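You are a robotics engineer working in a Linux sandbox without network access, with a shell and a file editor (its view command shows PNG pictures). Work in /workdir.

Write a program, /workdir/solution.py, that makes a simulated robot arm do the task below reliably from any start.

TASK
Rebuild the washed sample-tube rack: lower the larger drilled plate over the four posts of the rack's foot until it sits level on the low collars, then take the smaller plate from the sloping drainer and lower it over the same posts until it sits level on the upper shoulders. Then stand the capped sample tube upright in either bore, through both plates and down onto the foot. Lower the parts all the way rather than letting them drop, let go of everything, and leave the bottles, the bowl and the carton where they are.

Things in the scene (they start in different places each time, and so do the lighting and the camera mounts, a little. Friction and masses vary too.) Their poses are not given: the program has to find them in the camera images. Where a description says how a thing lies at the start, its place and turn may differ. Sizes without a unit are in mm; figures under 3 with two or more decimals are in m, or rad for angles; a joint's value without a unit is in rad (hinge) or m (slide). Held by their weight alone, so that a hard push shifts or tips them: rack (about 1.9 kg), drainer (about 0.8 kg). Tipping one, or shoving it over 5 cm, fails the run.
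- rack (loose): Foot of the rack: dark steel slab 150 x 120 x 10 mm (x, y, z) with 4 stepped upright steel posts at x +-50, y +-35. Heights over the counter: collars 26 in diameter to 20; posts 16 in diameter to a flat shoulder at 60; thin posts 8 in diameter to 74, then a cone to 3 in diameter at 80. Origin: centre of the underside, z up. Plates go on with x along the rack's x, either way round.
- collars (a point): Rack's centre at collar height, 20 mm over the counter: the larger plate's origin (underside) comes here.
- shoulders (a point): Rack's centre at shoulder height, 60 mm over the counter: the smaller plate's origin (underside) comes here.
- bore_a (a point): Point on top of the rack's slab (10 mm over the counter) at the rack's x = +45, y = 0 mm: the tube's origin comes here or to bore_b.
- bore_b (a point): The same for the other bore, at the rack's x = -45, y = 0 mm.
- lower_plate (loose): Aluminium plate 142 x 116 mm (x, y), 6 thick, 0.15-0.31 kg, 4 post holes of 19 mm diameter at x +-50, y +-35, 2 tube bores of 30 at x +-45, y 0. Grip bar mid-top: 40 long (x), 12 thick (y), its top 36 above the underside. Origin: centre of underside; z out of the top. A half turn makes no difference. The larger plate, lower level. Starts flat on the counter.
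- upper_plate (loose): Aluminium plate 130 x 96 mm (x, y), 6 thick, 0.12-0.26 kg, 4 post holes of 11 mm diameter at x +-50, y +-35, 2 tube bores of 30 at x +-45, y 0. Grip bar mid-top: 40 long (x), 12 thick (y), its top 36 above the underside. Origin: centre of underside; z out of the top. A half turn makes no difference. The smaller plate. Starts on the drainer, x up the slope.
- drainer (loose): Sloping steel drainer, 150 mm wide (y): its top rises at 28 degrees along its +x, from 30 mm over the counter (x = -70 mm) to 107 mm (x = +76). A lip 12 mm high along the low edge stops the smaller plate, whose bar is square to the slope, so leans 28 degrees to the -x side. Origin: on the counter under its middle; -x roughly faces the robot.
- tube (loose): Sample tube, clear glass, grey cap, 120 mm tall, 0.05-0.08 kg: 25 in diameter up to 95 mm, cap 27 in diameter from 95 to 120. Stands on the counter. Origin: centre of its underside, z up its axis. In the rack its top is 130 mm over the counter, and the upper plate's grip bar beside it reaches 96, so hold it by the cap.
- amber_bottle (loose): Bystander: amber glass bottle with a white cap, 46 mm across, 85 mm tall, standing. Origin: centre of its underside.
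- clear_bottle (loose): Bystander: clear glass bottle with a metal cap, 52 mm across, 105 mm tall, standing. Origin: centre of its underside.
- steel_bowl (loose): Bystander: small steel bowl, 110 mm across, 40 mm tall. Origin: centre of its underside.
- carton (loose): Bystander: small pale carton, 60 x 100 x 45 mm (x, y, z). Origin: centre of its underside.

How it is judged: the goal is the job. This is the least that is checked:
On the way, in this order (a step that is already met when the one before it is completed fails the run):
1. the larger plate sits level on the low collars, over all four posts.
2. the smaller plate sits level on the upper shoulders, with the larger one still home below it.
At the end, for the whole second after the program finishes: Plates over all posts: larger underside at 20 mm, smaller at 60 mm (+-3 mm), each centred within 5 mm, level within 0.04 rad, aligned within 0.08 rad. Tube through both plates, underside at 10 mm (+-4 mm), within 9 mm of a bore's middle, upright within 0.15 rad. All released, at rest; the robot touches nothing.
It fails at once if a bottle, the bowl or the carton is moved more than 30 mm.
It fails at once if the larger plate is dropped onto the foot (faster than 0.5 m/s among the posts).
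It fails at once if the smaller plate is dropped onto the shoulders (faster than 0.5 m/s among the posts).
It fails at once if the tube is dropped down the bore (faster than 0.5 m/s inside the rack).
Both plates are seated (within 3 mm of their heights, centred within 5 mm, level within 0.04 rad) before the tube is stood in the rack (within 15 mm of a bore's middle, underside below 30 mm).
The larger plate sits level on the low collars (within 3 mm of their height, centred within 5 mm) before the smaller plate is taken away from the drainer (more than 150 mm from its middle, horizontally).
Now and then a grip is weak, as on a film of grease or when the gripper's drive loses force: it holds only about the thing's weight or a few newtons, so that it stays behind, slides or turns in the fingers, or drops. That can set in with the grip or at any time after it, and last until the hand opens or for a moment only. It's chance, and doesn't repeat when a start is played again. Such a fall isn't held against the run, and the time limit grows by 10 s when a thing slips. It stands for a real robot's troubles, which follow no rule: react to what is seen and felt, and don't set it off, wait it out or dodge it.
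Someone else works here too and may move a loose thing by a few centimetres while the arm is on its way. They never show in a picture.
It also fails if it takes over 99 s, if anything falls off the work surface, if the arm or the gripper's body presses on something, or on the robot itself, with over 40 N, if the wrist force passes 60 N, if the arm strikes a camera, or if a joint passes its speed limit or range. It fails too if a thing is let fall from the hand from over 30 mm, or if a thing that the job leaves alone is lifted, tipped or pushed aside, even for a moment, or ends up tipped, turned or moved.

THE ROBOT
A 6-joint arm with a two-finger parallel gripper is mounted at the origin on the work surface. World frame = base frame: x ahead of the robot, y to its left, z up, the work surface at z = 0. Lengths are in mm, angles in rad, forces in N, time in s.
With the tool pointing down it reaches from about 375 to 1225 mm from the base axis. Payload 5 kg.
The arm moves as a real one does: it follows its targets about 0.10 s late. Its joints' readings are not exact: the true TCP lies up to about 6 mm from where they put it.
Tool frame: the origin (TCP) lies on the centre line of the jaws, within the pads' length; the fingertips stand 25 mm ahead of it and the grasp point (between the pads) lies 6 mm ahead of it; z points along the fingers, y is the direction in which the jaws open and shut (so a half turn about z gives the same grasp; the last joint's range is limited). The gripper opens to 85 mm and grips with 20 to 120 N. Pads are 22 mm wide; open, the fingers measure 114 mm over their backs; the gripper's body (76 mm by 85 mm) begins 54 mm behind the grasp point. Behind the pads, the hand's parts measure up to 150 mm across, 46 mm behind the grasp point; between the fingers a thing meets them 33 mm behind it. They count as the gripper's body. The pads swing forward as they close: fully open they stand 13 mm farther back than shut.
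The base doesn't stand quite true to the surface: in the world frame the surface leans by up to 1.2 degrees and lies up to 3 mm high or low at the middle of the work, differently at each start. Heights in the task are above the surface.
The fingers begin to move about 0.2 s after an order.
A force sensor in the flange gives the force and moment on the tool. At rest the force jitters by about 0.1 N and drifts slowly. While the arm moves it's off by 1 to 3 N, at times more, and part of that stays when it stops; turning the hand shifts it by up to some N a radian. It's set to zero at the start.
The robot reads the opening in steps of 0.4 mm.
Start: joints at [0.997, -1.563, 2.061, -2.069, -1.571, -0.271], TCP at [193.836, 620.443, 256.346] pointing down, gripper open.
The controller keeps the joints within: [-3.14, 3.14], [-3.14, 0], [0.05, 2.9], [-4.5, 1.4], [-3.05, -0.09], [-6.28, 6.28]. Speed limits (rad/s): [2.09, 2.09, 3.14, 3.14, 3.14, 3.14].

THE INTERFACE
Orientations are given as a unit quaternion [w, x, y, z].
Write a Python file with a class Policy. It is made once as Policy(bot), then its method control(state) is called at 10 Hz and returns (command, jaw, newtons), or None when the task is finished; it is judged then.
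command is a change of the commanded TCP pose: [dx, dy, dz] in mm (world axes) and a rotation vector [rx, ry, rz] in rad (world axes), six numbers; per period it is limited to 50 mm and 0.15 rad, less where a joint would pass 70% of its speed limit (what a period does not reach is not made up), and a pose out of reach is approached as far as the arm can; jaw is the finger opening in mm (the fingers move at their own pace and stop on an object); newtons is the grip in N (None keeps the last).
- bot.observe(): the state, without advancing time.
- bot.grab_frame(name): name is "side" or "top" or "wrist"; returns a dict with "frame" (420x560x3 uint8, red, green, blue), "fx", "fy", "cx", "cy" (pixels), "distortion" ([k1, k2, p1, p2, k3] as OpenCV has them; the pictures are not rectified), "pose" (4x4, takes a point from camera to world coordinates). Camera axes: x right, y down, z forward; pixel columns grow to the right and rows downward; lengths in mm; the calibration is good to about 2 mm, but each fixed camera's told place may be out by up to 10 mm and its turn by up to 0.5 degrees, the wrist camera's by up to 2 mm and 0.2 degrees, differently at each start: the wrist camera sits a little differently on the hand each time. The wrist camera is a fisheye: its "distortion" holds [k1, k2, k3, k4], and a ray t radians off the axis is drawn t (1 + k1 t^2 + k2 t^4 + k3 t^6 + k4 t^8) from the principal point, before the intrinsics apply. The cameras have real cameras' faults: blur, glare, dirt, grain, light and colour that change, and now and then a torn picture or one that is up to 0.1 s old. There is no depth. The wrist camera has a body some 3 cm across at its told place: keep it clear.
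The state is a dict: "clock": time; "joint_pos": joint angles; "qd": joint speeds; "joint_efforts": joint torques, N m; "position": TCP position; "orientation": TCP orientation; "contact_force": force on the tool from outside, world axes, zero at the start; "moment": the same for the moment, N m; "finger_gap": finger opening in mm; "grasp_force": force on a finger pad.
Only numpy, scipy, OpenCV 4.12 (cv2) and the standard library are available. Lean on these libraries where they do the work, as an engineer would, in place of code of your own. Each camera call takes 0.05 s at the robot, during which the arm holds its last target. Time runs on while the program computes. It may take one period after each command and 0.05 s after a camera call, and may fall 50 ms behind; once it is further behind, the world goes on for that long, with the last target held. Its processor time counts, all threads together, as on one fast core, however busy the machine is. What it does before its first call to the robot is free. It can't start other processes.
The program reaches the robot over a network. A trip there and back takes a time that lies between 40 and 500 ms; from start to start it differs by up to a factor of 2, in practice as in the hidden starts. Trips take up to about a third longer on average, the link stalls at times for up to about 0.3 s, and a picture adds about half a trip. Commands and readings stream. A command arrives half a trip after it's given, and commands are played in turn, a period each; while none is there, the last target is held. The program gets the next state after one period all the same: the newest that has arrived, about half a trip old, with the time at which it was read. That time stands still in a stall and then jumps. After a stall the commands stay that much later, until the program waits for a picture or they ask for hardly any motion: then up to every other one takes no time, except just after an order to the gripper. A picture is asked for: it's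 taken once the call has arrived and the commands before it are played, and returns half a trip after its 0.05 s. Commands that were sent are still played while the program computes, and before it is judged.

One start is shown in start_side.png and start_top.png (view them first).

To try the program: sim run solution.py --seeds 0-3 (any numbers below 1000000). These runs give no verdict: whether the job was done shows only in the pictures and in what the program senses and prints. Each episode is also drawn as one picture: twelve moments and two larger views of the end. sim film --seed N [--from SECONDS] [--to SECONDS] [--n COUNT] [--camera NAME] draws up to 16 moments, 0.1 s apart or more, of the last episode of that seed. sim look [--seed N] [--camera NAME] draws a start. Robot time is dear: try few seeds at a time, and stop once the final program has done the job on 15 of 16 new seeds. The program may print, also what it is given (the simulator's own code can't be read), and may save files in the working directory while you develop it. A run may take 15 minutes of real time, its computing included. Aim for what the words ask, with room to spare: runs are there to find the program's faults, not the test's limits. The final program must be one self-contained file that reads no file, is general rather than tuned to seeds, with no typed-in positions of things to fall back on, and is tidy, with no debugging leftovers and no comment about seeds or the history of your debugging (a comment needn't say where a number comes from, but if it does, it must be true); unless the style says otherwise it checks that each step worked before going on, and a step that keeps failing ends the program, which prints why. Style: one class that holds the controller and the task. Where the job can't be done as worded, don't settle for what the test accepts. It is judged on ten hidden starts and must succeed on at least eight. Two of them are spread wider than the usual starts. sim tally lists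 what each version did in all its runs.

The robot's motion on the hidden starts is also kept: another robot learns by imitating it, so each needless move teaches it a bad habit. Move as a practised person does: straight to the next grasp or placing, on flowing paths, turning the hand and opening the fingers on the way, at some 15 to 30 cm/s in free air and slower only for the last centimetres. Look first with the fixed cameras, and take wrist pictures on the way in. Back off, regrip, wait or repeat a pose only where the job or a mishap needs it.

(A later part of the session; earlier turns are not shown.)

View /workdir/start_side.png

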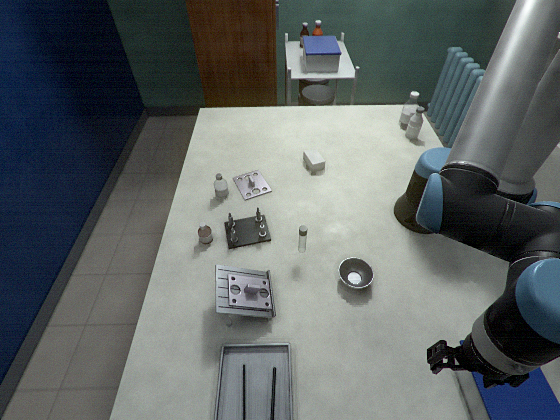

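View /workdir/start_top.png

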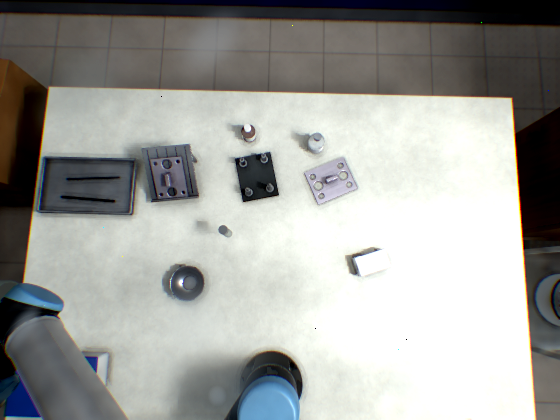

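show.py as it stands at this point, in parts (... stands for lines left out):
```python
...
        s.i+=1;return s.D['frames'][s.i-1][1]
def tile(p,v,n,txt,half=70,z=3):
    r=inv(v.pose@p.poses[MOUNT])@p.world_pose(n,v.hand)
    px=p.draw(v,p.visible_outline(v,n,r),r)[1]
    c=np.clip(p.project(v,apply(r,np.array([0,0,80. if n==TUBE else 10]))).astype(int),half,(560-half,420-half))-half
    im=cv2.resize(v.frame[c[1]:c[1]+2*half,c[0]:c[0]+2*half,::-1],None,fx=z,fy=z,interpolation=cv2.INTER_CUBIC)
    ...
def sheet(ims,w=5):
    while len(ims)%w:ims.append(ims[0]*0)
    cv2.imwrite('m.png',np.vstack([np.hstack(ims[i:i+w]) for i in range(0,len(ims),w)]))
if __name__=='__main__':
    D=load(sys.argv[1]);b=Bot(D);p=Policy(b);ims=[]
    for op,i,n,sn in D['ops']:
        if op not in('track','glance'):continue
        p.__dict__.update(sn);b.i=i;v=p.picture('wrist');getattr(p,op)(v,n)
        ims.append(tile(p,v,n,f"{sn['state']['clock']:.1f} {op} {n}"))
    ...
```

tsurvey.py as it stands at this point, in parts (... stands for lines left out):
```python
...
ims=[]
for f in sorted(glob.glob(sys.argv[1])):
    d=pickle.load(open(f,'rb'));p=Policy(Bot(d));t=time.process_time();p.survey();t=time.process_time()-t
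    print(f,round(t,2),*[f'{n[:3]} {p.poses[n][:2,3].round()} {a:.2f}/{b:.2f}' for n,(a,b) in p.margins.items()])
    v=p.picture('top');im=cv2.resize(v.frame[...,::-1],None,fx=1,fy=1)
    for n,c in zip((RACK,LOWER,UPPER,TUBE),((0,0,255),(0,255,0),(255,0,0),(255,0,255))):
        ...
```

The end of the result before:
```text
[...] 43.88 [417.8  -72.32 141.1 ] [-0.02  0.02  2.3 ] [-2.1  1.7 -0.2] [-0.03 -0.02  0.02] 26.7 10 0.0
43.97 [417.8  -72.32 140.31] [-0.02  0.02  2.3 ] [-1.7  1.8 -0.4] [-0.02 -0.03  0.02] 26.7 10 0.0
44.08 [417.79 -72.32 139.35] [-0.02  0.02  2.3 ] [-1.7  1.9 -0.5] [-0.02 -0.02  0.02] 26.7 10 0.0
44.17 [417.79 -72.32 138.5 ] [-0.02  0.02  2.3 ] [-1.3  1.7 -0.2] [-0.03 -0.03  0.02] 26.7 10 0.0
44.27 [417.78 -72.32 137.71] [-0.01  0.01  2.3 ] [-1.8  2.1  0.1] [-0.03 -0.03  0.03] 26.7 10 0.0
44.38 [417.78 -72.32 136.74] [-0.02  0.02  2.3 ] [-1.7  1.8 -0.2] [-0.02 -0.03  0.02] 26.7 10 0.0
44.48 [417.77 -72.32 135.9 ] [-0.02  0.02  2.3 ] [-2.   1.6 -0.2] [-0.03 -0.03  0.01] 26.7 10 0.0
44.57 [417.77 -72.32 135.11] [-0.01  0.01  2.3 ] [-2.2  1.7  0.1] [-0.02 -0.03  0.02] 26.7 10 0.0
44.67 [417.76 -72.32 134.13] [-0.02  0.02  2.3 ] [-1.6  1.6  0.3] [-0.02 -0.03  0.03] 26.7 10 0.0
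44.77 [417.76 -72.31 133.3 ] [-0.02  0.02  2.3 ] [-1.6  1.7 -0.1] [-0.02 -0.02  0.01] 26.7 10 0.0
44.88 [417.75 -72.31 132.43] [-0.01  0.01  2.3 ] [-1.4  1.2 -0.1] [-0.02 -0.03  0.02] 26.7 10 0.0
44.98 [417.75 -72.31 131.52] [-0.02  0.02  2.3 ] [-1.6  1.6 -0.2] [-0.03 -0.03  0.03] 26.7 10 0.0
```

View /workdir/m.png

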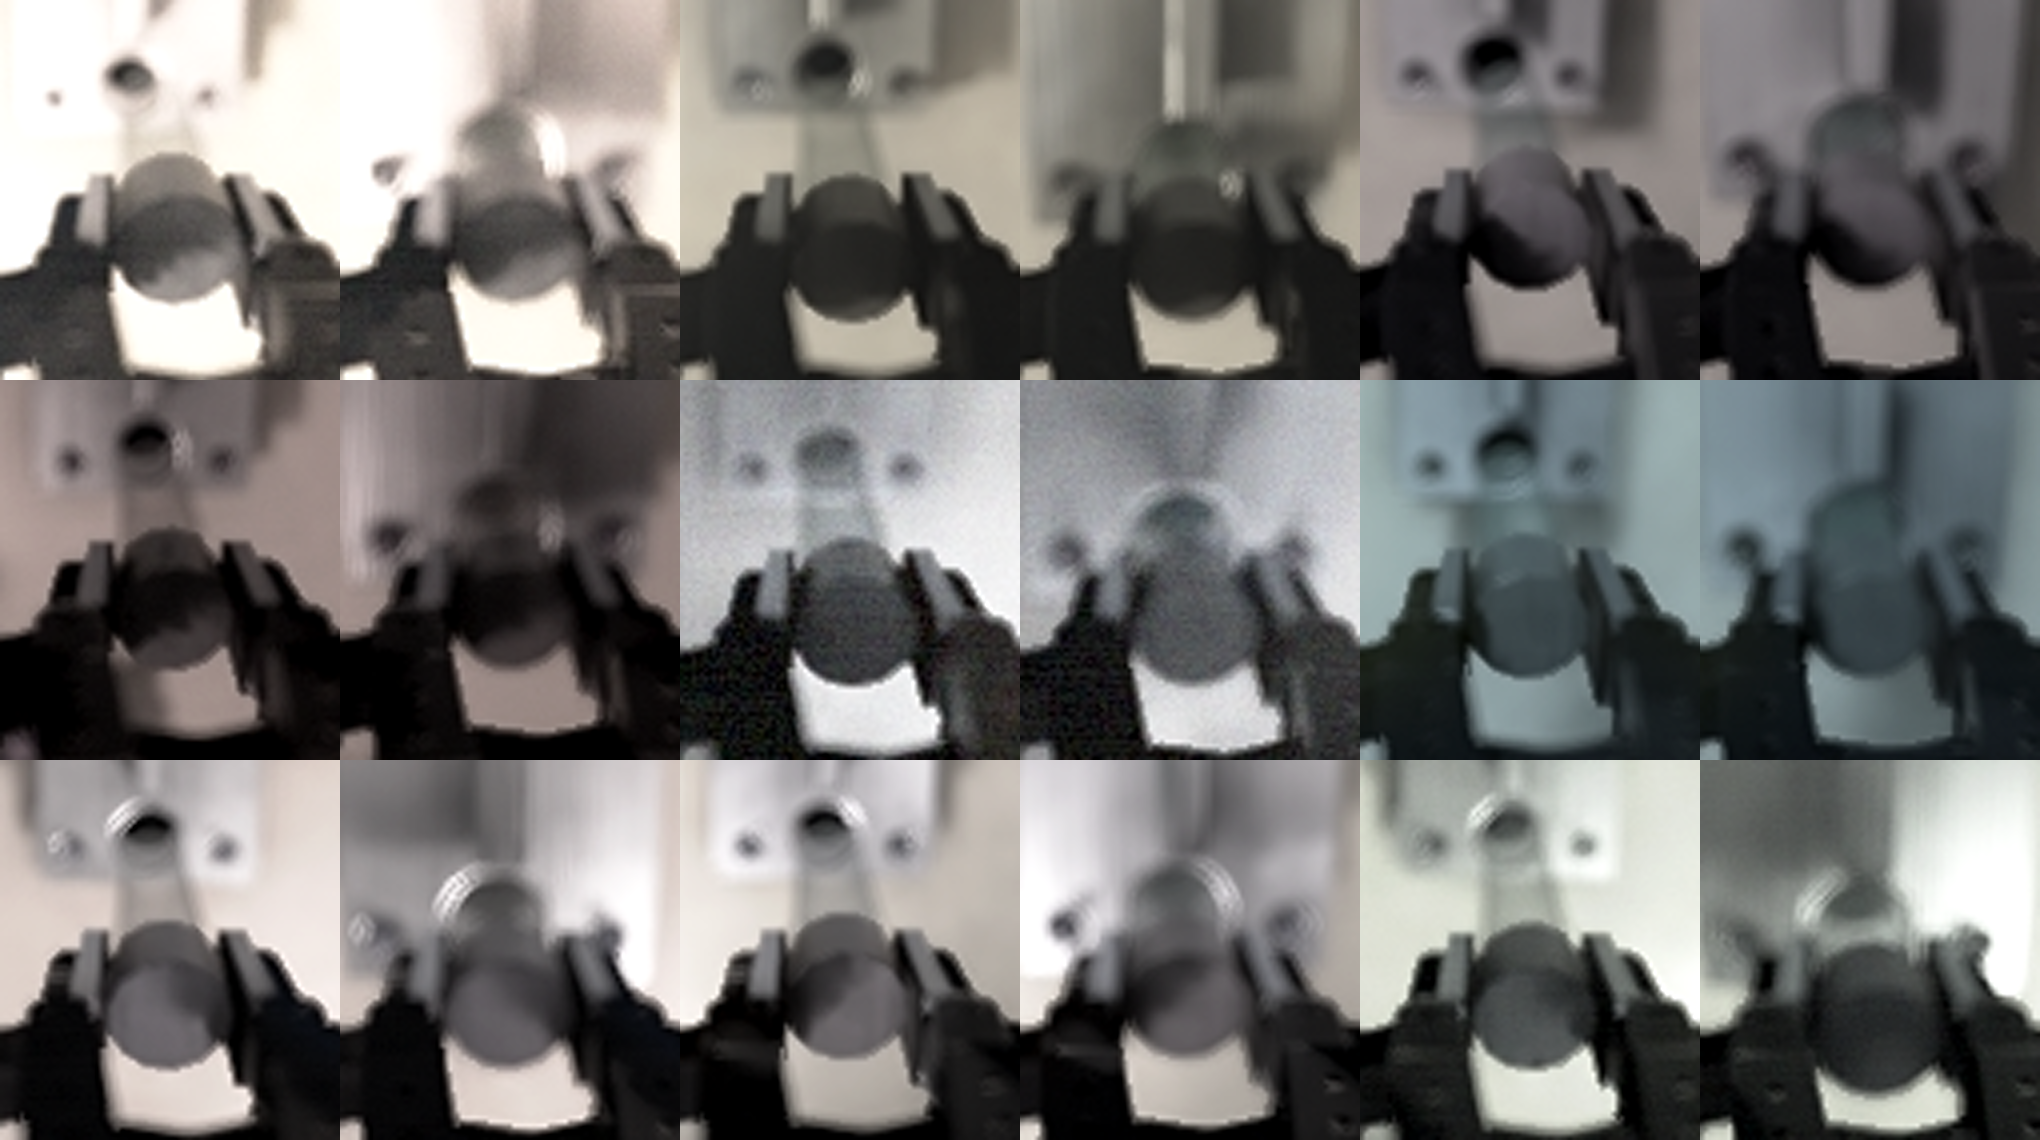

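```bash
cd /workdir; cp solution.py old1.py; python3 - <<'E'
from ed import Ed
e=Ed()
e.span("# grip: height","class Policy",'''# grip: height of the TCP in the part; width: between the jaws; seat: its place in the rack;
# ledges: heights over the seat at which it may catch; doubt: how far those heights may be out;
# entry: height over the seat from which it is lowered by feel.
PARTS = {
    LOWER: SimpleNamespace(grip=39, width=12, seat=(0, 0, 20), ledges=(40,), doubt=5.0, entry=72),
    UPPER: SimpleNamespace(grip=38, width=12, seat=(0, 0, 60), ledges=(19,), doubt=3.0, entry=40),
    TUBE: SimpleNamespace(grip=118, width=27, seat=(-45, 0, 10), ledges=(55, 15), doubt=3.5, entry=78),
}
MIN_MATCH = {RACK: 0.2, LOWER: 0.2, UPPER: 0.25, TUBE: 0.35}
SLOTS = {name: np.arange(6 * i, 6 * i + 6) for i, name in enumerate((MOUNT, COUNTER, RACK, LOWER, UPPER, TUBE))}
UP = np.array([0.0, 0.0, 1.0])
FLIP = pose(rotvec=(np.pi, 0, 0))
ON_DRAINER = pose(62 * UP, (0, -np.radians(28), 0))
LYING = pose(13 * UP, (0, -np.pi / 2, 0))
YAWS = np.arange(-np.pi / 2, np.pi / 2, np.pi / 26)
WORK_CENTRE, WORK_HALF = (600, 0, 0), (330, 600)    # the part of the counter that is searched

PERIOD = 0.1
SPEED, ACCELERATION, TURN_RATE = 280.0, 700.0, 1.15
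WRIST, WRIST_ROOM = -264 * UP, 370.0    # the wrist in the tool frame, and how far it keeps from the base axis
CLEAR_HEIGHT = 142.0    # what travels this high passes over everything on the counter
OPENING, GRIP_FORCE = 52.0, 40.0
TOUCH_FORCE, BUMP_FORCE = 3.0, 20.0
CREEP, LEAD = 1.0, 2.3  # near contact: mm a period, and mm by which the target may lead the stiff arm
SLIDE = 14.0            # a part may hang this much lower than when it was last seen
TRIES = 5


''')
e.span("        self.jaw = 85.0","        self.poses = {MOUNT",'''        self.jaw, self.squeeze = 85.0, GRIP_FORCE
        self.forces = deque([self.state["contact_force"]], maxlen=8)
        self.held = None        # a held part's pose is kept in the tool frame
        self.stacked = {}       # seated parts, posed in the rack's frame
        self.at_start = {}      # where the fixed cameras saw each thing, in the counter's frame
''')
e.rep("return step, self.jaw, GRIP_FORCE","return step, self.jaw, self.squeeze")
e.span("    def install(self","    @staticmethod\n    def round_corners",'''    def install(self, name):
        for attempt in range(TRIES):
            try:
                if attempt and not self.held:
                    yield from self.find_again(name)
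                    if self.is_seated(name):
                        self.stacked[name] = pose(PARTS[name].seat)
                        return
                if not self.held:
                    yield from self.pick(name)
                if name == TUBE and self.is_lying(self.poses[TUBE], 0.7):
                    yield from self.stand_up()
                    yield from self.pick(name)
                yield from self.place(name)
                return
            except RuntimeError as mishap:
                print(f"At {self.state['clock']:.1f} s: {mishap}")
        raise RuntimeError(f"the {name} could not be put in place in {TRIES} tries")

    def pick(self, name):
        grasp, back, width = self.choose_grasp(name), pose(-45 * UP), PARTS[name].width
        self.jaw = OPENING
        yield from self.travel(self.poses[name] @ grasp @ back)
        yield from self.line_up(name, lambda: self.poses[name] @ grasp @ back)
        goal = self.poses[name] @ grasp
        aside = norm(offset(goal, self.target)[:2])
        yield from self.glide(goal, [apply(goal, -min(25 + aside, 50) * UP)], speed=130, turn=(0, 20))
        self.jaw = 0.0
        yield
        self.track(self.picture("wrist"), name)
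        for _ in range(20):
            yield
            if self.state["grasp_force"] > 0.6 * GRIP_FORCE or self.state["finger_gap"] < width + 0.5:
                break
            if self.force_jump() @ self.target[:3, 2] < -10:    # the fingertips swing forward as they close
                self.target = self.target @ pose(-1.5 * UP)
        if abs(self.state["finger_gap"] - width) > 4:
            raise RuntimeError(f"the fingers did not close on the {name}")
        self.attach(name)

    def choose_grasp(self, name):
        """The hand's pose in the part, chosen to need little turning on the way to the rack."""
        part = self.poses[name]
        if name == TUBE and self.is_lying(part):
            # Leaning over the cap, so that the hand still points downward once the tube is upright.
            grasps = [pose((15, 0, 107 + 15 * np.tan(lean)), (0, np.pi / 2 - lean, 0)) @ pose(rotvec=(0, np.pi, 0))
                      for lean in (0.55, 0.4, 0.25)]
            return next((g for g in grasps if self.has_room(part @ g)), grasps[-1])
        along = self.poses[RACK][:3, 0] @ part[:3, :3]
        turn = np.arctan2(along[1], along[0]) if name == TUBE else np.pi * (along[0] < 0)
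        return pose(PARTS[name].grip * UP, turn * UP) @ FLIP

    def line_up(self, name, goal):
        """Look at a thing (and at what is held); follow it if the goal that depends on it is far off."""
        for _ in range(3):
            yield from self.pause(2 if self.held == LOWER else 1)
            view = self.picture("wrist")
            if self.held:
                self.track(view, self.held)
                self.mask_out(view, self.held, whole=self.held != TUBE)
            if self.track(view, name):
                miss = offset(goal(), self.target)
                if norm(miss[:2]) < 35 and norm(miss[3:]) < 0.25:
                    return
                yield from self.glide(goal())
        raise RuntimeError(f"cannot make out the {name}")

    def holding_at(self, where):
        """The hand's pose that puts the held part at a given pose."""
        return where @ inv(self.poses[self.held])

    def place(self, name):
        part = PARTS[name]

        def over_seat(*shift):
            return self.holding_at(self.poses[RACK] @ pose(np.add(part.seat, shift)))

        # A plate hides the rack from straight above, so the last look is from a little short of it.
        side = np.copysign(62, offset(self.poses[RACK], self.target)[1])
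        lookout = (0, 0, part.entry + 18) if name == TUBE else (-48, side, CLEAR_HEIGHT - part.seat[2])
        yield from self.travel(over_seat(*lookout))
        yield from self.line_up(RACK, lambda: over_seat(*lookout))
        via = [] if name == TUBE else [over_seat(0, 0, lookout[2] - 4)[:3, 3]]
        yield from self.glide(over_seat(0, 0, part.entry), via, speed=200, end_speed=80, turn=(0, 10))
        touch = yield from self.lower(self.poses[RACK] @ pose(part.seat), part.ledges)
        before = self.poses[name]
        if touch is None or abs(touch) > part.doubt or self.squeeze > GRIP_FORCE:
            self.track(self.picture("wrist"), name)
        if self.is_seated(name):
            self.stack(name)
            yield from self.release()
        elif self.poses[name][2, 3] < before[2, 3] - 4:
            yield from self.release()
            raise RuntimeError(f"the {name} caught on the rack and slid up in the fingers")
        else:
            raise RuntimeError(f"the {name} did not reach its seat")

    def lower(self, seat, ledges=()):
        """Lower the held part to its seat, feeling around for the holes if it lands on a ledge.

        Returns the height over the seat at which it came to bear, or None if nothing was felt.
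        """
        doubt = PARTS[self.held].doubt
        slow = [(-np.inf, SLIDE)] + [(ledge - doubt, ledge + doubt) for ledge in ledges]
        shift = offset(seat, self.target @ self.poses[self.held])[:3]
        free = np.median(self.forces, axis=0)
        angle, clock = 0.0, None
        for _ in range(200):
            self.check_grip()
            force = (self.state["contact_force"] - free) @ seat[:3, :3]
            height = offset(seat, self.world_pose(self.held))[2]
            fresh, clock = self.state["clock"] != clock, self.state["clock"]
            creeping = height - shift[2] < LEAD + 1
            touching, sideways = force[2] > TOUCH_FORCE * (1 if creeping else 2), norm(force[:2])
            wedged = sideways > max(TOUCH_FORCE, 0.8 * force[2])
            if (touching and height < doubt + 3 and not wedged) or height < -doubt - 3 or angle > 16:
                break
            if fresh and wedged:
                shift[:2] += 0.3 * force[:2] / sideways
            elif fresh and touching:
                before = self.spiral(angle)
                angle += 0.9 / max(norm(before), 1.2)
                shift[:2] += self.spiral(angle) - before
            if touching:
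                shift[2] = height - np.clip(0.7 - 0.04 * force[2], -0.3, 0.6)
                slow.append((height - 3, height + 3))
            else:
                top = max(high for low, high in slow if height > low)
                step = np.clip(0.6 * (shift[2] - top), CREEP, 8.0)
                shift[2] = max(shift[2] - step, min(top, height - LEAD, shift[2]))
            twist = 0.002 * min(angle, 10) * np.sin(1.7 * angle) * UP
            self.target = self.holding_at(seat @ pose(shift, twist))
            yield
        self.target = self.holding_at(seat @ pose((*shift[:2], height - 0.1), twist))
        yield
        return height if touching else None

    @staticmethod
    def spiral(angle):
        return min(0.9 * angle, 1.3 + 0.22 * angle) * np.array([np.cos(angle), np.sin(angle)])

    def is_seated(self, name):
        there = inv(self.poses[RACK]) @ self.world_pose(name)
        miss = abs(there[:3, 3]) - np.abs(PARTS[name].seat)
        return norm(miss[:2]) < 9 and abs(miss[2]) < 8.5 and norm(there[:2, 2]) < 0.1

    def release(self):
        gap = self.state["finger_gap"]
        self.detach()
        self.jaw, self.squeeze = OPENING, GRIP_FORCE
        for _ in range(20):
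            yield
            if self.state["finger_gap"] > min(gap + 4, OPENING - 2):
                return
        raise RuntimeError("the fingers do not open")

    def find_again(self, name):
        """Open the hand and look down on where the part was lost; failing that, from higher up and wider."""
        yield from self.release()
        heading = np.arctan2(self.target[1, 0], self.target[0, 0])
        for height, reach in ((200, 160), (300, 400), (200, 160)):
            outlook = self.beneath(name) @ pose(height * UP, heading * UP) @ pose((-110, 0, 0)) @ FLIP
            outlook[:2, 3] *= max(1, (WRIST_ROOM + 20) / norm(outlook[:2, 3]))
            yield from self.travel(outlook)
            yield from self.pause(2)
            if self.search_fallen(self.picture("wrist"), name, reach) and reach < 200:
                return
        raise RuntimeError(f"cannot find the {name}")

    def stand_up(self):
        """Stand a tube that was picked up lying where it first stood, to be taken again from above."""
        spot = self.poses[COUNTER] @ self.at_start[TUBE]
        cap = self.world_pose(TUBE)[:3, 2]
        spots = [spot @ pose(rotvec=(np.arctan2(-cap[1], -cap[0]) + turn) * UP)
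                 for turn in sorted(np.linspace(-2.4, 2.4, 17), key=abs)]
        spot = next((s for s in spots if self.has_room(self.holding_at(s), 40)), spots[-1])
        yield from self.travel(self.holding_at(spot @ pose(25 * UP)))
        yield from self.lower(spot)
        yield from self.release()
        yield from self.glide(self.target @ pose(-55 * UP), speed=130)
        self.put(TUBE, inv(self.poses[COUNTER]) @ spot, (5, 5, 0.7, 0.002, 0.002, 0.1))

    # ---- Motion

    def hand(self):
        turn = Rotation.from_quat(self.state["orientation"], scalar_first=True)
        return pose(self.state["position"], turn.as_rotvec())

    @staticmethod
    def has_room(hand, spare=0):
        return norm(apply(hand, WRIST)[:2]) > WRIST_ROOM + spare

    def force_jump(self):
        return self.state["contact_force"] - np.median(self.forces, axis=0)

    def check_grip(self):
        name = self.held
        if name and self.state["finger_gap"] < PARTS[name].width - 6:
            self.detach()
            raise RuntimeError(f"the {name} slipped out of the fingers")
        if name and self.state["clock"] > self.gripped_at + 0.25 and self.state["grasp_force"] < 0.8 * GRIP_FORCE:
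            self.squeeze = 2 * GRIP_FORCE

    def pause(self, periods):
        for _ in range(periods):
            yield
            self.check_grip()

    def hang(self, hand):
        """How far the fingertips or the held part reach below the TCP."""
        if not self.held:
            return 25.0
        rim = SHAPES[self.held][0].rims[0]
        return hand[2, 3] - apply(hand @ self.poses[self.held], rim[:, :3] * (1, 1, 0))[:, 2].min()

    def travel(self, goal):
        """Draw back, cross over everything, and come down along the fingers to the goal."""
        start, end, rack = self.target[:3, 3], goal[:3, 3], self.poses[RACK]
        clear = rack[2, 3] + (108 if self.held == TUBE else CLEAR_HEIGHT)
        rise = clear + self.hang(self.target) - start[2]
        fall = clear + self.hang(goal) - end[2]
        on_rack = self.held and norm(start[:2] - rack[:2, 3]) < 100
        out = rack[:3, 2] if on_rack or self.held == TUBE else -self.target[:3, 2]
        via = [start + out * rise / out[2]] if rise > 10 else []
        if fall > 10:
            via.append(end + fall * (UP if self.held else goal[:3, 2] / goal[2, 2]))
        yield from self.glide(goal, via, 80 if on_rack else SPEED, turn=(0.7 * max(rise, 0), 0.4 * max(fall, 0)))

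    def glide(self, goal, via=(), speed=SPEED, end_speed=0.0, turn=(0, 0)):
        """Follow a path with rounded corners. The hand turns, except in the first and last `turn` mm."""
        start = self.target
        path = self.round_corners([start[:3, 3], *via, goal[:3, 3]])
        along = np.r_[0, np.cumsum(norm(np.diff(path, axis=0), axis=1) + 1e-3)]
        s, ds = np.linspace(0, along[-1], 200, retstep=True)
        rotvec = rotvec_of(inv(start) @ goal)
        first, last = np.minimum(turn, 0.4 * s[-1])
        rate = np.clip(np.minimum(s - first, s[-1] - last - s) / (0.1 * s[-1]), 1e-6, 1)
        turned = np.cumsum(rate) / rate.sum()
        limit = np.minimum(speed, TURN_RATE * rate.sum() * ds / (rate * norm(rotvec) + 1e-9))
        limit[0], limit[-1] = 0, end_speed
        v = np.sqrt((limit ** 2 + 2 * ACCELERATION * abs(s[:, None] - s)).min(axis=1))
        time = np.r_[0, np.cumsum(2 * ds / (v[1:] + v[:-1]))]
        for at in np.interp(np.linspace(0, time[-1], int(time[-1] / PERIOD) + 2)[1:], time, s):
            self.check_grip()
            if self.force_jump() @ unit(self.state["position"] - self.target[:3, 3]) > BUMP_FORCE and at > 20:
                self.target = pose(3 * unit(self.force_jump())) @ self.hand()
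                yield from self.pause(3)
                raise RuntimeError("the hand ran into something")
            self.target = start @ pose(rotvec=rotvec * np.interp(at, s, turned))
            self.target[:3, 3] = [np.interp(at, along, axis) for axis in path.T]
            yield

''')
e.rep('''def ring(''','''def unit(vector):
    return vector / (norm(vector) + 1e-9)


def ring(''')
e.rep("        self.held = None        # a held","        self.gripped_at = 0.0\n        self.held = None        # a held")
e.rep("        self.rested = self.poses[name]\n","")
e.rep("        self.held = name\n","        self.held, self.gripped_at = name, self.state[\"clock\"]\n")
e.rep('''    def forget(''','''    def beneath(self, name):
        """The counter's frame, shifted to lie under a thing."""
        return self.poses[COUNTER] @ pose(offset(self.poses[COUNTER], self.poses[name])[:3] * (1, 1, 0))

    @staticmethod
    def is_lying(tube, limit=0.5):
        return abs(tube[2, 2]) < limit

    def forget(''')
e.span("    def survey(self)","    def search_in_hand",'''    # ---- Finding things in pictures

    def survey(self):
        """Find the rack and the three parts with the fixed cameras."""
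        top, side = self.picture("top"), self.picture("side")
        area = self.area(self.poses[COUNTER], WORK_HALF, 3.5)

        def both(name, rest):
            # The two cameras disagree by a centimetre or two.
            return self.sweep(top, name, rest, area) + cv2.dilate(self.sweep(side, name, rest, area), np.ones((13, 13)))

        shade = self.sample(top.grey, self.area_pixels(top, area, 10))[area.inner]
        hints = {RACK: 0.6 * np.clip(1 - cv2.blur(shade, (25, 25)) / (cv2.blur(shade, (81, 81)) + 1), -0.3, 0.3),
                 TUBE: -0.7 * cv2.dilate(both(BOTTLE, np.eye(4)), np.ones((5, 5)))}
        flat = [pose(rotvec=yaw * UP) for yaw in YAWS]
        rests = {RACK: flat, LOWER: flat, UPPER: [turn @ ON_DRAINER for turn in flat], TUBE: [np.eye(4)]}
        options = [self.peaks([both(name, rest) + hints.get(name, 0) for rest in rests[name]], rests[name], area, 4)
                   for name in rests]
        best = max(product(*options), key=lambda choice: sum(score for score, _ in choice)
                   - np.sum(pdist([where[:2, 3] for _, where in choice]) < 90))
        for name, (_, where) in zip(rests, best):
            height, tilt = (3, 0.03) if name == UPPER else (0.7, 0.002)
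            self.at_start[name] = where
            self.put(name, where, (12, 12, height, tilt, tilt, 0.08))

    @staticmethod
    def peaks(scores, rests, area, count):
        """The best few separate places in a stack of sweeps, as (score, pose in the area's frame)."""
        score, which = np.max(scores, axis=0), np.argmax(scores, axis=0)
        found = []
        for _ in range(count):
            row, column = np.unravel_index(score.argmax(), score.shape)
            found.append((score[row, column], pose(area.cells[row, column]) @ rests[which[row, column]]))
            cv2.circle(score, (int(column), int(row)), int(60 / area.step), -9, -1)
        return found

    def track(self, view, name):
        """Update a thing's pose from a wrist picture, allowing that it was moved or has slipped."""
        if name == self.held:
            drift = (0.2, 0.05, 0.2, 0.001, 0.003, 0.001)
            upset = (0.2, 0.05, 8, 0.001, 0.003, 0.001) if name == TUBE else (8, 0.3, 8, 0.004, 0.2, 0.003)
            found = self.search_in_hand(view, name)
        else:
            drift, upset = (0.5, 0.5, 0.3, 0.001, 0.001, 0.002), (30, 30, 0.5, 0.002, 0.002, 0.2)
            found = self.search_nearby(view, name)
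        fit = self.fit(view, name, found, self.cov + self.play(name, upset))
        stayed = self.fit(view, name, self.poses[name], self.cov + self.play(name, drift))
        well_known = np.diag(self.cov)[SLOTS[name][:3]].max() < 6 ** 2
        if stayed.match * (1.12 if well_known else 0.9) > fit.match:
            fit = stayed
        if fit.match > MIN_MATCH[name]:
            self.poses, self.cov = fit.poses, fit.cov
        return fit.match > MIN_MATCH[name]

    def search_nearby(self, view, name):
        area = self.area(self.beneath(name), (70, 70), 2.0)
        yaws = [0] if name == TUBE and not self.is_lying(self.poses[name]) else np.linspace(-0.42, 0.42, 15)
        rests = [pose(rotvec=yaw * UP) @ inv(area.frame) @ self.poses[name] for yaw in yaws]
        return area.frame @ self.peaks([self.sweep(view, name, rest, area) for rest in rests], rests, area, 1)[0][1]

    def search_fallen(self, view, name, reach):
        """Look for a part in every way it may have come to rest, ignoring the edges of the other things."""
        area = self.area(self.beneath(name), (reach, reach), 2 + reach / 200)
        self.mask_out(view, RACK)
        for other in PARTS.keys() - self.stacked.keys() - {name}:
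            self.mask_out(view, other, whole=True)
        part, to_counter = PARTS[name], inv(self.poses[COUNTER])
        guesses = [(self.poses[RACK] @ pose(part.seat + height * UP), (2, 2, 1, 0.02, 0.02, 0.02), 1.0)
                   for height in (0, *part.ledges)]
        for rests, (height, tilt), credit in self.ways_to_rest(name, propped=reach < 200):
            found = self.peaks([self.sweep(view, name, rest, area) for rest in rests], rests, area, 2)
            guesses += [(area.frame @ where, (5, 5, height, tilt, tilt, 0.1), credit) for _, where in found]
        before, fits = (dict(self.poses), self.cov), []
        for where, sigma, credit in guesses:
            self.put(name, to_counter @ where, sigma)
            fit = self.fit(view, name, self.poses[name], self.cov)
            if fit.match > MIN_MATCH[name]:
                fits.append((credit * (fit.match - 0.1) * fit.share ** 0.5, fit))
        self.poses, self.cov = before
        if fits:
            best = max(fits, key=lambda entry: entry[0])[1]
            self.poses, self.cov = best.poses, best.cov
        return bool(fits)

    def ways_to_rest(self, name, propped):
        """Families of poses over a spot, each with its doubt in height and tilt and the credit it is given."""
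        turns = [pose(rotvec=yaw * UP) for yaw in YAWS]
        if name == TUBE:
            return [([np.eye(4)], (0.7, 0.002), 1.0),
                    ([pose(rotvec=yaw * UP) @ LYING for yaw in np.arange(0, 2 * np.pi, 0.06)], (0.7, 0.005), 1.0)]
        slope = pose(rotvec=rotvec_of(self.at_start[UPPER]))
        ways = [(turns, (0.7, 0.002), 1.1), ([pose(80 * UP) @ turn for turn in turns], (5, 0.1), 0.9),
                ([pose(height * UP) @ slope @ turn for height in (62, 76) for turn in turns], (5, 0.05), 1.0)]
        for tilt, toward in product((0.25, 0.5, 0.75) if propped else (), np.arange(0, 6.2, np.pi / 5)):
            lean = tilt * np.array([np.cos(toward), np.sin(toward), 0])
            ways.append(([pose(height * UP, lean) @ turn for height in (70 * np.sin(tilt), 68) for turn in turns[::2]],
                         (10, 0.15), 0.85))
        return ways

''')
e.rep("edges = edges[~self.behind_hand(view, self.project(view, apply(relative, edges[:, :3])))]","edges = edges[self.shown(view, self.project(view, apply(relative, edges[None, :, :3])))[0]]")
e.span("    def fit(self","    # ---- Outlines",'''    def fit(self, view, name, start, cov):
        """Iterated Kalman update that draws the thing's outline onto the picture's edges."""
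        first = inv(self.camera_pose(view)) @ (view.hand @ start if name == self.held else start)
        edges = self.visible_outline(name, inv(first)[:3, 3])
        shown = self.shown(view, self.project(view, apply(first, edges[None, :, :3])))[0]
        edges = edges[shown]
        if len(edges) < 8:
            return SimpleNamespace(match=0.0)
        slot = np.r_[SLOTS[MOUNT], SLOTS[name]]
        prior = cov[np.ix_(slot, slot)]
        # Unknowns: mount, thing, and in pixels: glare that eats into dark areas, shade that
        # swells the outline, and a bias for each stretch of edge.
        numbers, examples = np.unique(edges[:, 6], return_index=True)
        stretches = edges[:, 6:7] == numbers
        information = block_diag(inv(prior), np.diag(np.r_[0.4, 0.3, edges[examples, 7]] ** -2))
        x = np.zeros(len(information))

        def relative_pose():
            return inv(pose(x[:3], x[3:6])) @ first @ pose(x[6:9], x[9:12])

        for reach in (4.0, 4.0, 3.0, 2.0, 1.5, 1.5):
            relative, fine = relative_pose(), reach < 3
            seen, pixels, normals = self.draw(view, edges, relative)
            miss, contrast = self.nearest_edges(view, pixels, normals, reach)
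            slope = np.stack([((self.project(view, seen + axis) - pixels) * normals).sum(1) for axis in np.eye(3)], 1)
            own = slope @ relative[:3, :3]
            J = np.c_[-slope, -np.cross(seen, slope), own, np.cross(edges[:, :3], own),
                      np.tanh(contrast / 20), edges[:, 5] == 0, stretches * fine]
            miss = miss - J[:, 12:] @ x[12:]
            trust = 4 * contrast ** 2 / (contrast ** 2 + 10) * (fine | (edges[:, 7] < FAINT))
            step = np.zeros_like(x)
            for width in (reach, 0.4 * reach):
                weight = trust / (1 + ((miss - J @ step) / width) ** 2)
                total = information + J.T @ (J * weight[:, None])
                step = np.linalg.solve(total, J.T @ (weight * miss) - information @ x)
            x += step
        gain = cov[:, slot] @ inv(prior)
        return SimpleNamespace(poses=self.corrected({**self.poses, name: start}, gain @ x[:12]),
                               cov=cov - gain @ (prior - inv(total)[:12, :12]) @ gain.T,
                               match=self.match(view, edges, relative_pose())[0], share=shown.mean())

''')
e.rep("rows of point (3), tangent (3) and the number of the stretch of edge they belong to","rows of point (3), tangent (3), number of the stretch of edge, and its doubt in pixels")
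e.rep('''def cylinder(x, y, radius, low, high):
    return SimpleNamespace(centre=np.array([x, y]), radius=radius, low=low, high=high,
''','''def cylinder(x, y, radius, low, high, doubt=0.6):
    return SimpleNamespace(centre=np.array([x, y]), radius=radius, low=low, high=high, doubt=doubt,
''')
e.rep("low, high, holes=()):","low, high, holes=(), doubt=0.5):")
e.rep("high=high, holes=holes,\n                           rims","high=high, doubt=doubt,\n                           holes=holes, rims")
e.rep("block(20, 6, 6, 36)","block(20, 6, 6, 36, doubt=FAINT)")
e.rep("(8, 20, 60), (4, 60, 76)","(8, 20, 60, FAINT), (4, 60, 76, FAINT)")
e.rep("POSTS = list","FAINT = 3.0     # doubt, in pixels, of an edge where metal is seen against the same metal\nPOSTS = list")
e.span("    def outline(self","    @staticmethod\n    def behind_solid",'''    def outline(self, name, eye):
        """The silhouettes of a thing's solids, seen from a point in its frame."""
        rows = []
        for number, (solid, shift) in enumerate(self.solids(name)):
            local = eye - shift
            near, far = (solid.low, solid.high) if local[2] > solid.low else (solid.high, solid.low)
            pieces = []
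            for index, rim in enumerate(solid.rims):
                facing = ((local[:2] - rim[:, :2]) * rim[:, 2:]).sum(1) > 0
                edges = np.zeros((len(rim), 8))
                edges[:, :2], edges[:, 2] = rim[:, :2], np.where(facing, near, far)
                edges[:, 3], edges[:, 4] = -rim[:, 3], rim[:, 2]
                edges[:, 6] = 4 * index + np.round(np.arctan2(rim[:, 3], rim[:, 2]) * 2 / np.pi) % 4
                pieces.append(edges)
            if solid.radius:
                toward, length = local[:2] - solid.centre, solid.high - solid.low
                count = int(length / 4 * norm(toward) / norm(local - (*solid.centre, solid.high)))
                for side in (1, -1):
                    edges = np.zeros((count, 8))
                    edges[:, :2] = solid.centre + side * solid.radius * unit(toward)[::-1] * (-1, 1)
                    edges[:, 2] = solid.low + (np.arange(count) + 0.5) * length / max(count, 1)
                    edges[:, 5:7] = 1, 50 + side
                    pieces.append(edges)
            rows.append(np.vstack(pieces) + (*shift, 0, 0, 0, 100 * number, solid.doubt))
        return np.vstack(rows)

    def visible_outline(self, name, eye):
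        edges = self.outline(name, eye)
        hidden = np.zeros(len(edges), bool)
        for number, (solid, shift) in enumerate(self.solids(name)):
            hidden |= self.behind_solid(solid, edges[:, :3] - shift, eye - shift) & (edges[:, 6] // 100 != number)
        return edges[~hidden]

''')
e.rep("def behind_solid(solid, points, eye, margin)","def behind_solid(solid, points, eye, margin=0.5)")
e.span("    def behind_held","    @staticmethod\n    def project",'''    # ---- Pictures

    def picture(self, camera):
        view = SimpleNamespace(**self.bot.grab_frame(camera), on_wrist=camera == "wrist")
        view.grey = cv2.cvtColor(view.frame.astype(np.float32), cv2.COLOR_RGB2GRAY)
        view.usable = np.ones(view.grey.shape, np.uint8)
        if view.on_wrist:
            view.hand = view.pose @ inv(self.camera_on_hand)
            view.light = 150 * (view.grey / (view.grey[100:220, 180:380].mean() + 1)) ** 2.2
            view.directions = cv2.merge(self.edge_directions(view.grey, 0.8))
            self.mask_gripper(view)
        return view

    def mask_gripper(self, view):
        """Rule out the pixels of a wrist picture that show the fingers, the hand or the lens's rim."""
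        v, u = np.ogrid[:view.grey.shape[0], :view.grey.shape[1]]
        aside = abs(u - 291 - 0.1 * np.clip(v - 226, 0, 50)) - 0.5 * self.state["finger_gap"]
        fingers = (v > 226) & (aside > -3.5) & (aside < np.where(v > 245, 125, 26))
        view.usable[fingers | ((v > 274) & (aside < 135)) | ((u - view.cx) ** 2 + (v - view.cy) ** 2 > 260 ** 2)] = 0

    def mask_out(self, view, name, whole=False):
        """Rule out the pixels on a known thing's edges, or all that it covers."""
        relative = inv(self.camera_pose(view)) @ self.world_pose(name, view.hand)
        pixels = np.int32(self.draw(view, self.visible_outline(name, inv(relative)[:3, 3]), relative)[1].round())
        if whole:
            hull = cv2.convexHull(pixels)
            cv2.polylines(cv2.fillConvexPoly(view.usable, hull, 0), [hull], True, 0, 7)
        for pixel in pixels.tolist():
            cv2.circle(view.usable, pixel, 2, 0, -1)

    @staticmethod
    def shown(view, pixels):
        return cv2.remap(view.usable, pixels.astype(np.float32), None, cv2.INTER_NEAREST) > 0

''')
e.rep("(agreement * ~self.behind_hand(view, pixels))","(agreement * self.shown(view, pixels))")
e.span("    def flatten","    def layer","")
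e.span("            shown = ~self.behind","            area.layers[key] =","            shown = self.shown(view, pixels)\n")
e.rep("heights = 15 * np.round((points[:, 2] - 5) / 15) + 5","heights = 4 * area.step * np.round((points[:, 2] - 5) / (4 * area.step)) + 5")
e.rep("        edges = edges[::1 + len(edges) // 110]","        edges = edges[(edges[:, 7] < FAINT) | (not view.on_wrist)]\n        edges = edges[::1 + len(edges) // 110]")
e.rep("seen_from = inv(view.pose @ self.poses[MOUNT])","seen_from = inv(self.camera_pose(view))")
e.rep("from scipy.spatial.transform","from scipy.spatial.distance import pdist\nfrom scipy.spatial.transform")
e.rep("angle, clock = 0.0, None","angle, twist, clock = 0.0, np.zeros(3), None")
e.save()

e=Ed('wrap.py')
e.span("    def glance","    def attach",'''    def search_fallen(s,v,n,reach):
        s.ops.append(('fallen',v.idx,(n,reach),s.snap()));t=time.process_time();s.fits=[];r=super().search_fallen(v,n,reach)
        s.say('FALLEN',n,reach,r,np.sort([f.match for f in s.fits])[::-1][:4],s.poses[n][:3,3],s.poses[n][:3,2],f'{time.process_time()-t:.2f}s');return r
    def check_grip(s):
        q=s.squeeze
        if s.held and DROP and s.held==DROP[0][0] and s.state['clock']>s.gripped_at+DROP[0][1]:
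            s.say('INJECT',DROP.pop(0));s.inj=2
        super().check_grip()
        if s.squeeze>q:s.say('WEAK',s.held,s.state['grasp_force']);VERBOSE or print(s.notes[-1])
''')
e.rep("        s.log.append(","        if getattr(s,'inj',0) and r:\n            s.inj-=1;r=(r[0],45,r[2])\n        s.log.append(")
e.rep("state=s.state,","state=s.state,at_start=s.at_start,")
e.rep("def lower(s,part):","def over_seat(s,c):return s.holding_at(s.poses[RACK]@pose(np.add(PARTS[LOWER].seat,c)))\n    def lower(s,*a):\n        part=PARTS[s.held]")
e.rep("super().lower(part)","super().lower(*a)")
e.rep("round(s.ang,1))","round(s.ang,1),'touch',r and round(r,1));VERBOSE or print(s.notes[-1])")
e.rep("if TRUTH and s.held==LOWER:","if TRUTH and s.held==LOWER and r is not None and r<8 and s.squeeze==GRIP_FORCE:")
e.save()
e=Ed('show.py')
e.rep("p.visible_outline(v,n,r)","p.visible_outline(n,inv(r)[:3,3])")
e.rep("if op not in('track','glance'):continue","if op not in('track','fallen'):continue")
e.rep("getattr(p,op)(v,n)\n","""do(p,op,v,n);n=n[0] if op=='fallen' else n\n""")
e.rep("if __name__","""def do(p,op,v,n):
    if op=='fallen':return p.search_fallen(v,*n)
    if p.held and p.held!=n:p.mask_out(v,p.held,p.held!=TUBE)
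    return p.track(v,n)
if __name__""")
e.save()
e=Ed('ev.py');e.rep("getattr(p,op)(v,n)","do(p,op,v,n)");e.rep("{p.info[0].match:.2f} {p.info[1].match:.2f} {p.info[2].match:.2f}","");e.rep("'views','sn'","'views','n'");e.rep("f!='s4.pkl'","f not in('s4.pkl','s2.pkl')");e.save()
e=Ed('dev.sh');e.rep("TRUTH=${3:-0}","TRUTH=${3:-0};DROP=[${4}]");e.save()
e=Ed('tsurvey.py');e.span("    print(f,round","    v=p.pic","    print(f,round(t,2),*[f'{n[:3]} {p.poses[n][:2,3].round()}' for n in p.at_start])\n");e.save()
E
python3 ev.py "run(1)"; ./dev.sh 4-4 1 1;  ./dev.sh 12-15 1 1 | grep -v -e ' track .*held True' -e attach -e 'lower$' -e LOG -e drawn | cut -c1-170
```

```text
[[ 0.    1.05  1.   -4.87 -0.39  1.74 31.85]
 [ 1.    1.6   0.39  1.7   0.18 -0.08 39.51]
 [ 3.   -1.93 -0.26 -2.63  0.42 -0.18 45.01]
 [ 5.   -0.41  0.19 -1.6   0.38  0.26 47.11]
 [ 6.    0.26 -1.77  1.47  1.46 -1.09 42.25]
 [ 7.   -1.63 -0.74  0.86  0.12 -1.76 43.62]
 [ 8.    0.24  1.21 -2.17 -1.27 -1.73 39.74]
 [ 9.   -0.68 -0.65 -1.15  0.14  0.82 43.96]
 [10.   -0.14  0.6  -3.35  0.99  1.5  42.62]
 [11.    0.09  1.04  1.06 -0.31 -2.54 35.67]]
{} mean [-0.15  0.1  -1.07  0.17 -0.31] sd [1.03 0.9  2.14 0.71 1.37] xy med/rms/max [1.34 1.38 1.95]
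seed 4: ran (43.28 s, 0.46 s of it while the program computed)
  peaks (forces smoothed over 0.04 s; joint_speed as a share of its limit): {'wrist_N': 17.77, 'joint_speed': 0.46}
  printed:
    LOG 56949
    3.6 track larger plate  True [0.46 0.45] [ 6.99 -2.56  3.59] [-0.4   0.32  2.22] 0.02s
    4.5 track larger plate  True [0.39 0.39] [ 0.63  0.4  -0.19] [-0.03  0.12 -0.28] 0.02s
    5.1 attach larger plate [ 0.55  0.   39.27] 11.392
    7.3 track larger plate held True [0.58 0.59] [ 0.61 -0.02  0.76] [-0.04  0.39  0.07] 0.02s
    7.3 track rack  True [0.38 0.36] [10.81  4.42  1.85] [-0.16 -0.36  2.21] 0.03s
    8.3 lower
    13.0 lowered in 4.7 spiral 0 touch -1.6
    16.8 TRUTH 0 [ 1.94 -1.46] 0.24
    19.7 TRUTH 1 [ 1.34 -1.8 ] -0.23
    20.7 STACK larger plate [-0.1  -0.14 -0.9 ] [ 0.01  0.04 -0.  ] mount [-0.22  0.2   1.21] [ 0.07 -0.08  0.04] counter 6.5 [-0.79 -0.37  0.  ]
    22.7 track smaller plate  True [0.47 0.13] [ 14.99 -14.16 -12.03] [-1.52  1.37  1.15] 0.03s
    23.7 track smaller plate  True [0.51 0.52] [ 0.08  0.17 -0.15] [ 0.07 -0.44  0.18] 0.03s
    24.2 attach smaller plate [-0.11  0.   38.23] 11.392
    25.6 track smaller plate held True [0.42 0.42] [ 0.59  0.21 -0.77] [ 0.06  0.24 -0.02] 0.02s
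    25.6 track rack  True [0.42 0.42] [-0.15  0.83 -0.69] [ 0.1   0.28 -0.43] 0.04s
    26.6 lower
    30.1 lowered in 3.6 spiral 0 touch -0.7
    30.1 STACK smaller plate [ 0.35 -0.07 -1.26] [-0.01 -0.04  0.  ] mount [0.2  0.59 0.64] [ 0.1  -0.15  0.01] counter 5.6 [-0.5 -0.1  0. ]
    31.9 track tube  True [0.63 0.63] [ 8.61 -0.14 -0.01] [ 0.06  0.22 -4.31] 0.02s
    32.8 track tube  True [0.63 0.63] [ 0.    0.2  -0.69] [ 0.15 -0.04 -3.35] 0.02s
    33.2 attach tube [ -0.28   0.   118.85] 25.987999999999996
    34.5 track tube held True [0.64 0.56] [-0.47 -0.13 -0.97] [-0.    0.04  0.  ] 0.01s
    34.5 track rack  True [0.48 0.48] [-0.24 -0.43  0.13] [-0.09 -0.23 -0.17] 0.05s
    35.0 lower
    40.8 lowered in 5.8 spiral 0 touch -3.0
    40.8 STACK tube [ 0.84 -0.19 -3.19] [-0.02 -0.09  0.  ] mount [0.08 0.6  0.76] [ 0.16 -0.13  0.02] counter 4.9 [-0.41 -0.15  0.  ]
    The rack is rebuilt and the tube stands in it.
seed 4 drawn, picture: /workdir/pics/film_31_4.png
1 run
seed 12: ran (40.78 s, 0.53 s of it while the program computed)
  peaks (forces smoothed over 0.04 s; joint_speed as a share of its limit): {'wrist_N': 26.19, 'joint_speed': 0.41}
  printed:
    3.5 track larger plate  True [0.39 0.38] [-1.36 -3.83  1.55] [-0.1  -2.1  -2.17] 0.02s
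    4.3 track larger plate  True [0.4  0.41] [1.5  0.11 1.52] [ 0.46  0.09 -0.67] 0.02s
    6.3 track rack  True [0.34 0.25] [ 2.38 -5.63  3.33] [-1.06 -0.25 -2.45] 0.03s
    11.2 lowered in 3.9 spiral 0.8 touch 4.7
    14.4 TRUTH 0 [ 1.86 -0.36] 0.75
    17.3 TRUTH 1 [3.08 0.04] 1.56
    18.2 STACK larger plate [0.5  1.52 6.07] [-0.    0.03 -0.  ] mount [-0.2  -0.2   1.29] [-0.14 -0.07 -0.12] counter 2.9 [ 0.03 -1.75 -0.01]
    20.8 track smaller plate  True [0.55 0.48] [ 5.18 -5.71 -1.46] [-0.05 -0.57  1.17] 0.03s
    21.7 track smaller plate  True [0.57 0.57] [ 0.29 -0.03  0.19] [-0.31  0.01  0.04] 0.03s
    24.2 track rack  True [0.45 0.45] [-0.29  1.31 -0.03] [ 0.1  -0.08 -0.47] 0.04s
    28.1 lowered in 3.1 spiral 0 touch 1.7
    28.1 STACK smaller plate [ 1.22 -0.23  1.33] [ 0.   -0.05  0.  ] mount [-0.4  -0.13  0.78] [-0.14  0.08 -0.19] counter 7.9 [-0.48 -1.72 -0.02]
    29.6 track tube  True [0.59 0.59] [ 2.12 -6.16 -0.26] [ 0.08  0.22 -4.02] 0.02s
    30.5 track tube  True [0.56 0.57] [ 0.49  0.17 -0.46] [ 0.08 -0.18 -2.59] 0.02s
    32.2 track rack  True [0.47 0.46] [-0.15 -0.19 -0.23] [-0.12 -0.4   0.24] 0.06s
    38.3 lowered in 5.7 spiral 0 touch -2.5
    38.3 STACK tube [ 1.32  0.13 -2.63] [ 0.01 -0.14 -0.  ] mount [-0.48 -0.02  0.38] [-0.06  0.08 -0.19] counter 8.2 [-0.44 -1.94 -0.01]
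    The rack is rebuilt and the tube stands in it.
seed 13: ran (42.95 s, 0.5 s of it while the program computed)
  peaks (forces smoothed over 0.04 s; joint_speed as a share of its limit): {'wrist_N': 16.18, 'joint_speed': 0.5}; upsets: ['lower_plate was moved 32 mm at 2.2 s']
  printed:
    3.9 track larger plate  True [0.21 0.01] [ 22.68 -35.76   2.73] [ 2.15  0.55 -1.48] 0.03s
    4.8 track larger plate  True [0.36 0.35] [ 0.55 -0.76  1.68] [-0.22  0.67 -0.35] 0.02s
    5.6 track larger plate  True [0.35 0.36] [ 0.11  0.53 -0.15] [ 0.13 -0.01  0.03] 0.02s
    8.2 track rack  True [0.44 0.4 ] [-5.18 -6.12  2.35] [-0.26 -0.17 -0.98] 0.03s
    13.3 lowered in 4.0 spiral 1.5 touch 6.4
    17.0 TRUTH 0 [ 2.07 -1.33] 0.37
    19.8 TRUTH 1 [ 2.89 -0.21] 1.34
    20.6 STACK larger plate [-0.37  1.7   7.36] [ 0.05  0.08 -0.09] mount [-1.2  -0.07  2.76] [ 0.08  0.09 -0.04] counter -2.7 [ 1.46 -1.6   0.  ]
    22.9 track smaller plate  True [0.53 0.49] [-4.48 -3.34 -1.44] [-1.24  1.85 -1.67] 0.03s
    24.0 track smaller plate  True [0.53 0.54] [-0.41 -0.28  0.2 ] [ 0.14 -0.27  0.14] 0.03s
    26.2 track rack  True [0.36 0.36] [-0.3   0.4  -0.02] [-0.12  0.36  0.25] 0.05s
    30.4 lowered in 3.3 spiral 0 touch 0.1
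    30.4 STACK smaller plate [ 0.39 -0.06 -0.42] [-0.01 -0.05  0.  ] mount [-1.32 -0.33  2.59] [ 0.2   0.16 -0.03] counter 2.9 [ 0.78 -1.48 -0.01]
    31.9 track tube  True [0.61 0.6 ] [-4.13 -7.21  0.27] [-0.23  0.22 -4.27] 0.02s
    32.8 track tube  True [0.61 0.61] [-0.07  0.26  0.22] [-0.06 -0.03 -4.41] 0.03s
    34.4 track rack  True [0.49 0.5 ] [ 0.53 -0.51 -0.04] [ 0.03 -0.05  0.16] 0.05s
    40.3 lowered in 5.4 spiral 0 touch -3.8
    40.3 STACK tube [ 0.35 -0.23 -4.21] [-0.   -0.01  0.01] mount [-1.37 -0.42  2.61] [ 0.19  0.09 -0.01] counter 3.0 [ 0.63 -1.33 -0.01]
    The rack is rebuilt and the tube stands in it.
seed 14: ran (45.06 s, 0.51 s of it while the program computed)
  peaks (forces smoothed over 0.04 s; joint_speed as a share of its limit): {'wrist_N': 38.84, 'joint_speed': 0.53}
  printed:
    5.0 track larger plate  True [0.36 0.28] [-6.44 -2.99  3.35] [-0.72 -0.21 -1.39] 0.02s
    6.0 track larger plate  True [0.31 0.32] [-0.54  0.02 -0.43] [-0.01  0.17 -0.28] 0.02s
    8.5 track rack  True [0.45 0.4 ] [ 4.36 -7.14  2.43] [ 0.39 -0.03  3.18] 0.03s
    14.5 lowered in 5.0 spiral 0 touch -0.2
    18.2 TRUTH 0 [ 1.23 -1.88] -0.32
    21.1 TRUTH 1 [ 1.68 -1.41] 0.13
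    22.1 STACK larger plate [-0.54  0.19  0.87] [ 0.01  0.03 -0.  ] mount [-0.75  0.53  1.38] [-0.03  0.01 -0.27] counter 3.4 [-0.03 -0.52  0.  ]
    24.3 track smaller plate  True [0.55 0.25] [ 2.22 -9.76 -3.28] [-0.2  -0.62 -1.31] 0.03s
    25.2 track smaller plate  True [0.54 0.54] [-0.1  -0.19 -0.44] [ 0.3  -0.02 -0.14] 0.04s
    27.2 track rack  True [0.39 0.42] [-0.01 -0.18 -0.2 ] [-0.27 -0.18  0.67] 0.04s
    32.0 lowered in 3.8 spiral 0 touch -0.5
    32.0 STACK smaller plate [ 0.92 -0.28 -0.65] [-0.04 -0.12  0.  ] mount [-0.7   0.72  0.32] [-0.07 -0.06 -0.21] counter 4.8 [-0.19 -0.73  0.  ]
    33.7 track tube  True [0.61 0.61] [ 3.25 -6.98 -0.22] [-0.06  0.04 -3.41] 0.02s
    34.6 track tube  True [0.63 0.62] [-0.31 -0.58 -0.49] [-0.06  0.07 -2.59] 0.03s
    36.4 track rack  True [0.43 0.44] [ 0.89  0.14 -0.05] [-0.16 -0.27 -0.57] 0.05s
    42.5 lowered in 5.6 spiral 0 touch -1.5
    42.5 STACK tube [ 0.91 -0.26 -1.61] [-0.03 -0.1   0.  ] mount [-0.87  0.77  0.2 ] [-0.09 -0.02 -0.23] counter 4.5 [-0.33 -0.85 -0.  ]
    The rack is rebuilt and the tube stands in it.
seed 15: ran (43.28 s, 0.52 s of it while the program computed)
  peaks (forces smoothed over 0.04 s; joint_speed as a share of its limit): {'wrist_N': 25.19, 'joint_speed': 0.45}
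  printed:
    4.9 track larger plate  True [0.29 0.25] [ 8.5  -0.65  0.3 ] [-0.16 -0.79 -1.01] 0.02s
    5.8 track larger plate  True [0.26 0.26] [-0.5  -1.64 -0.75] [-0.35 -0.   -0.01] 0.02s
    8.3 track rack  True [0.4  0.38] [ 3.59 -3.7   8.85] [ 1.44 -0.11 -0.04] 0.03s
    13.7 lowered in 4.4 spiral 0 touch 0.5
    17.1 TRUTH 0 [ 2.11 -0.51] 0.8
    20.0 TRUTH 1 [ 2.29 -0.9 ] 0.69
    21.0 STACK larger plate [0.56 0.66 1.14] [-0.    0.03 -0.  ] mount [ 1.22 -0.59 -0.14] [-0.14  0.16  0.16] counter 3.9 [ 0.43 -0.68  0.  ]
    23.0 track smaller plate  True [0.5  0.48] [ 1.83 -4.26  1.37] [1.51 0.83 2.3 ] 0.03s
    23.9 track smaller plate  True [0.5 0.5] [ 0.12 -0.05 -0.14] [-0.19 -0.17  0.08] 0.03s
    25.8 track rack  True [0.41 0.41] [-1.12 -0.37 -0.14] [-0.21 -0.08  0.29] 0.04s
    30.9 lowered in 4.1 spiral 0 touch 0.8
    30.9 STACK smaller plate [0.49 0.04 0.35] [ 0.01 -0.05 -0.  ] mount [ 1.28 -0.36 -0.74] [-0.07  0.1   0.07] counter 5.1 [ 0.44 -0.74  0.  ]
    32.6 track tube  True [0.61 0.61] [ 4.13 -4.35 -0.16] [ 0.08  0.21 -5.25] 0.02s
    33.6 track tube  True [0.59 0.6 ] [ 0.66  0.37 -0.57] [ 0.19 -0.18 -4.05] 0.02s
    35.3 track rack  True [0.44 0.44] [ 0.34 -0.3  -0.19] [-0.09 -0.42 -0.35] 0.06s
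    40.8 lowered in 4.9 spiral 0 touch -0.4
    40.8 STACK tube [ 1.53  0.09 -0.6 ] [ 0.01 -0.16  0.  ] mount [ 1.19 -0.4  -1.04] [-0.05  0.12  0.06] counter 5.6 [ 0.49 -0.99  0.  ]
    The rack is rebuilt and the tube stands in it.
4 run
```

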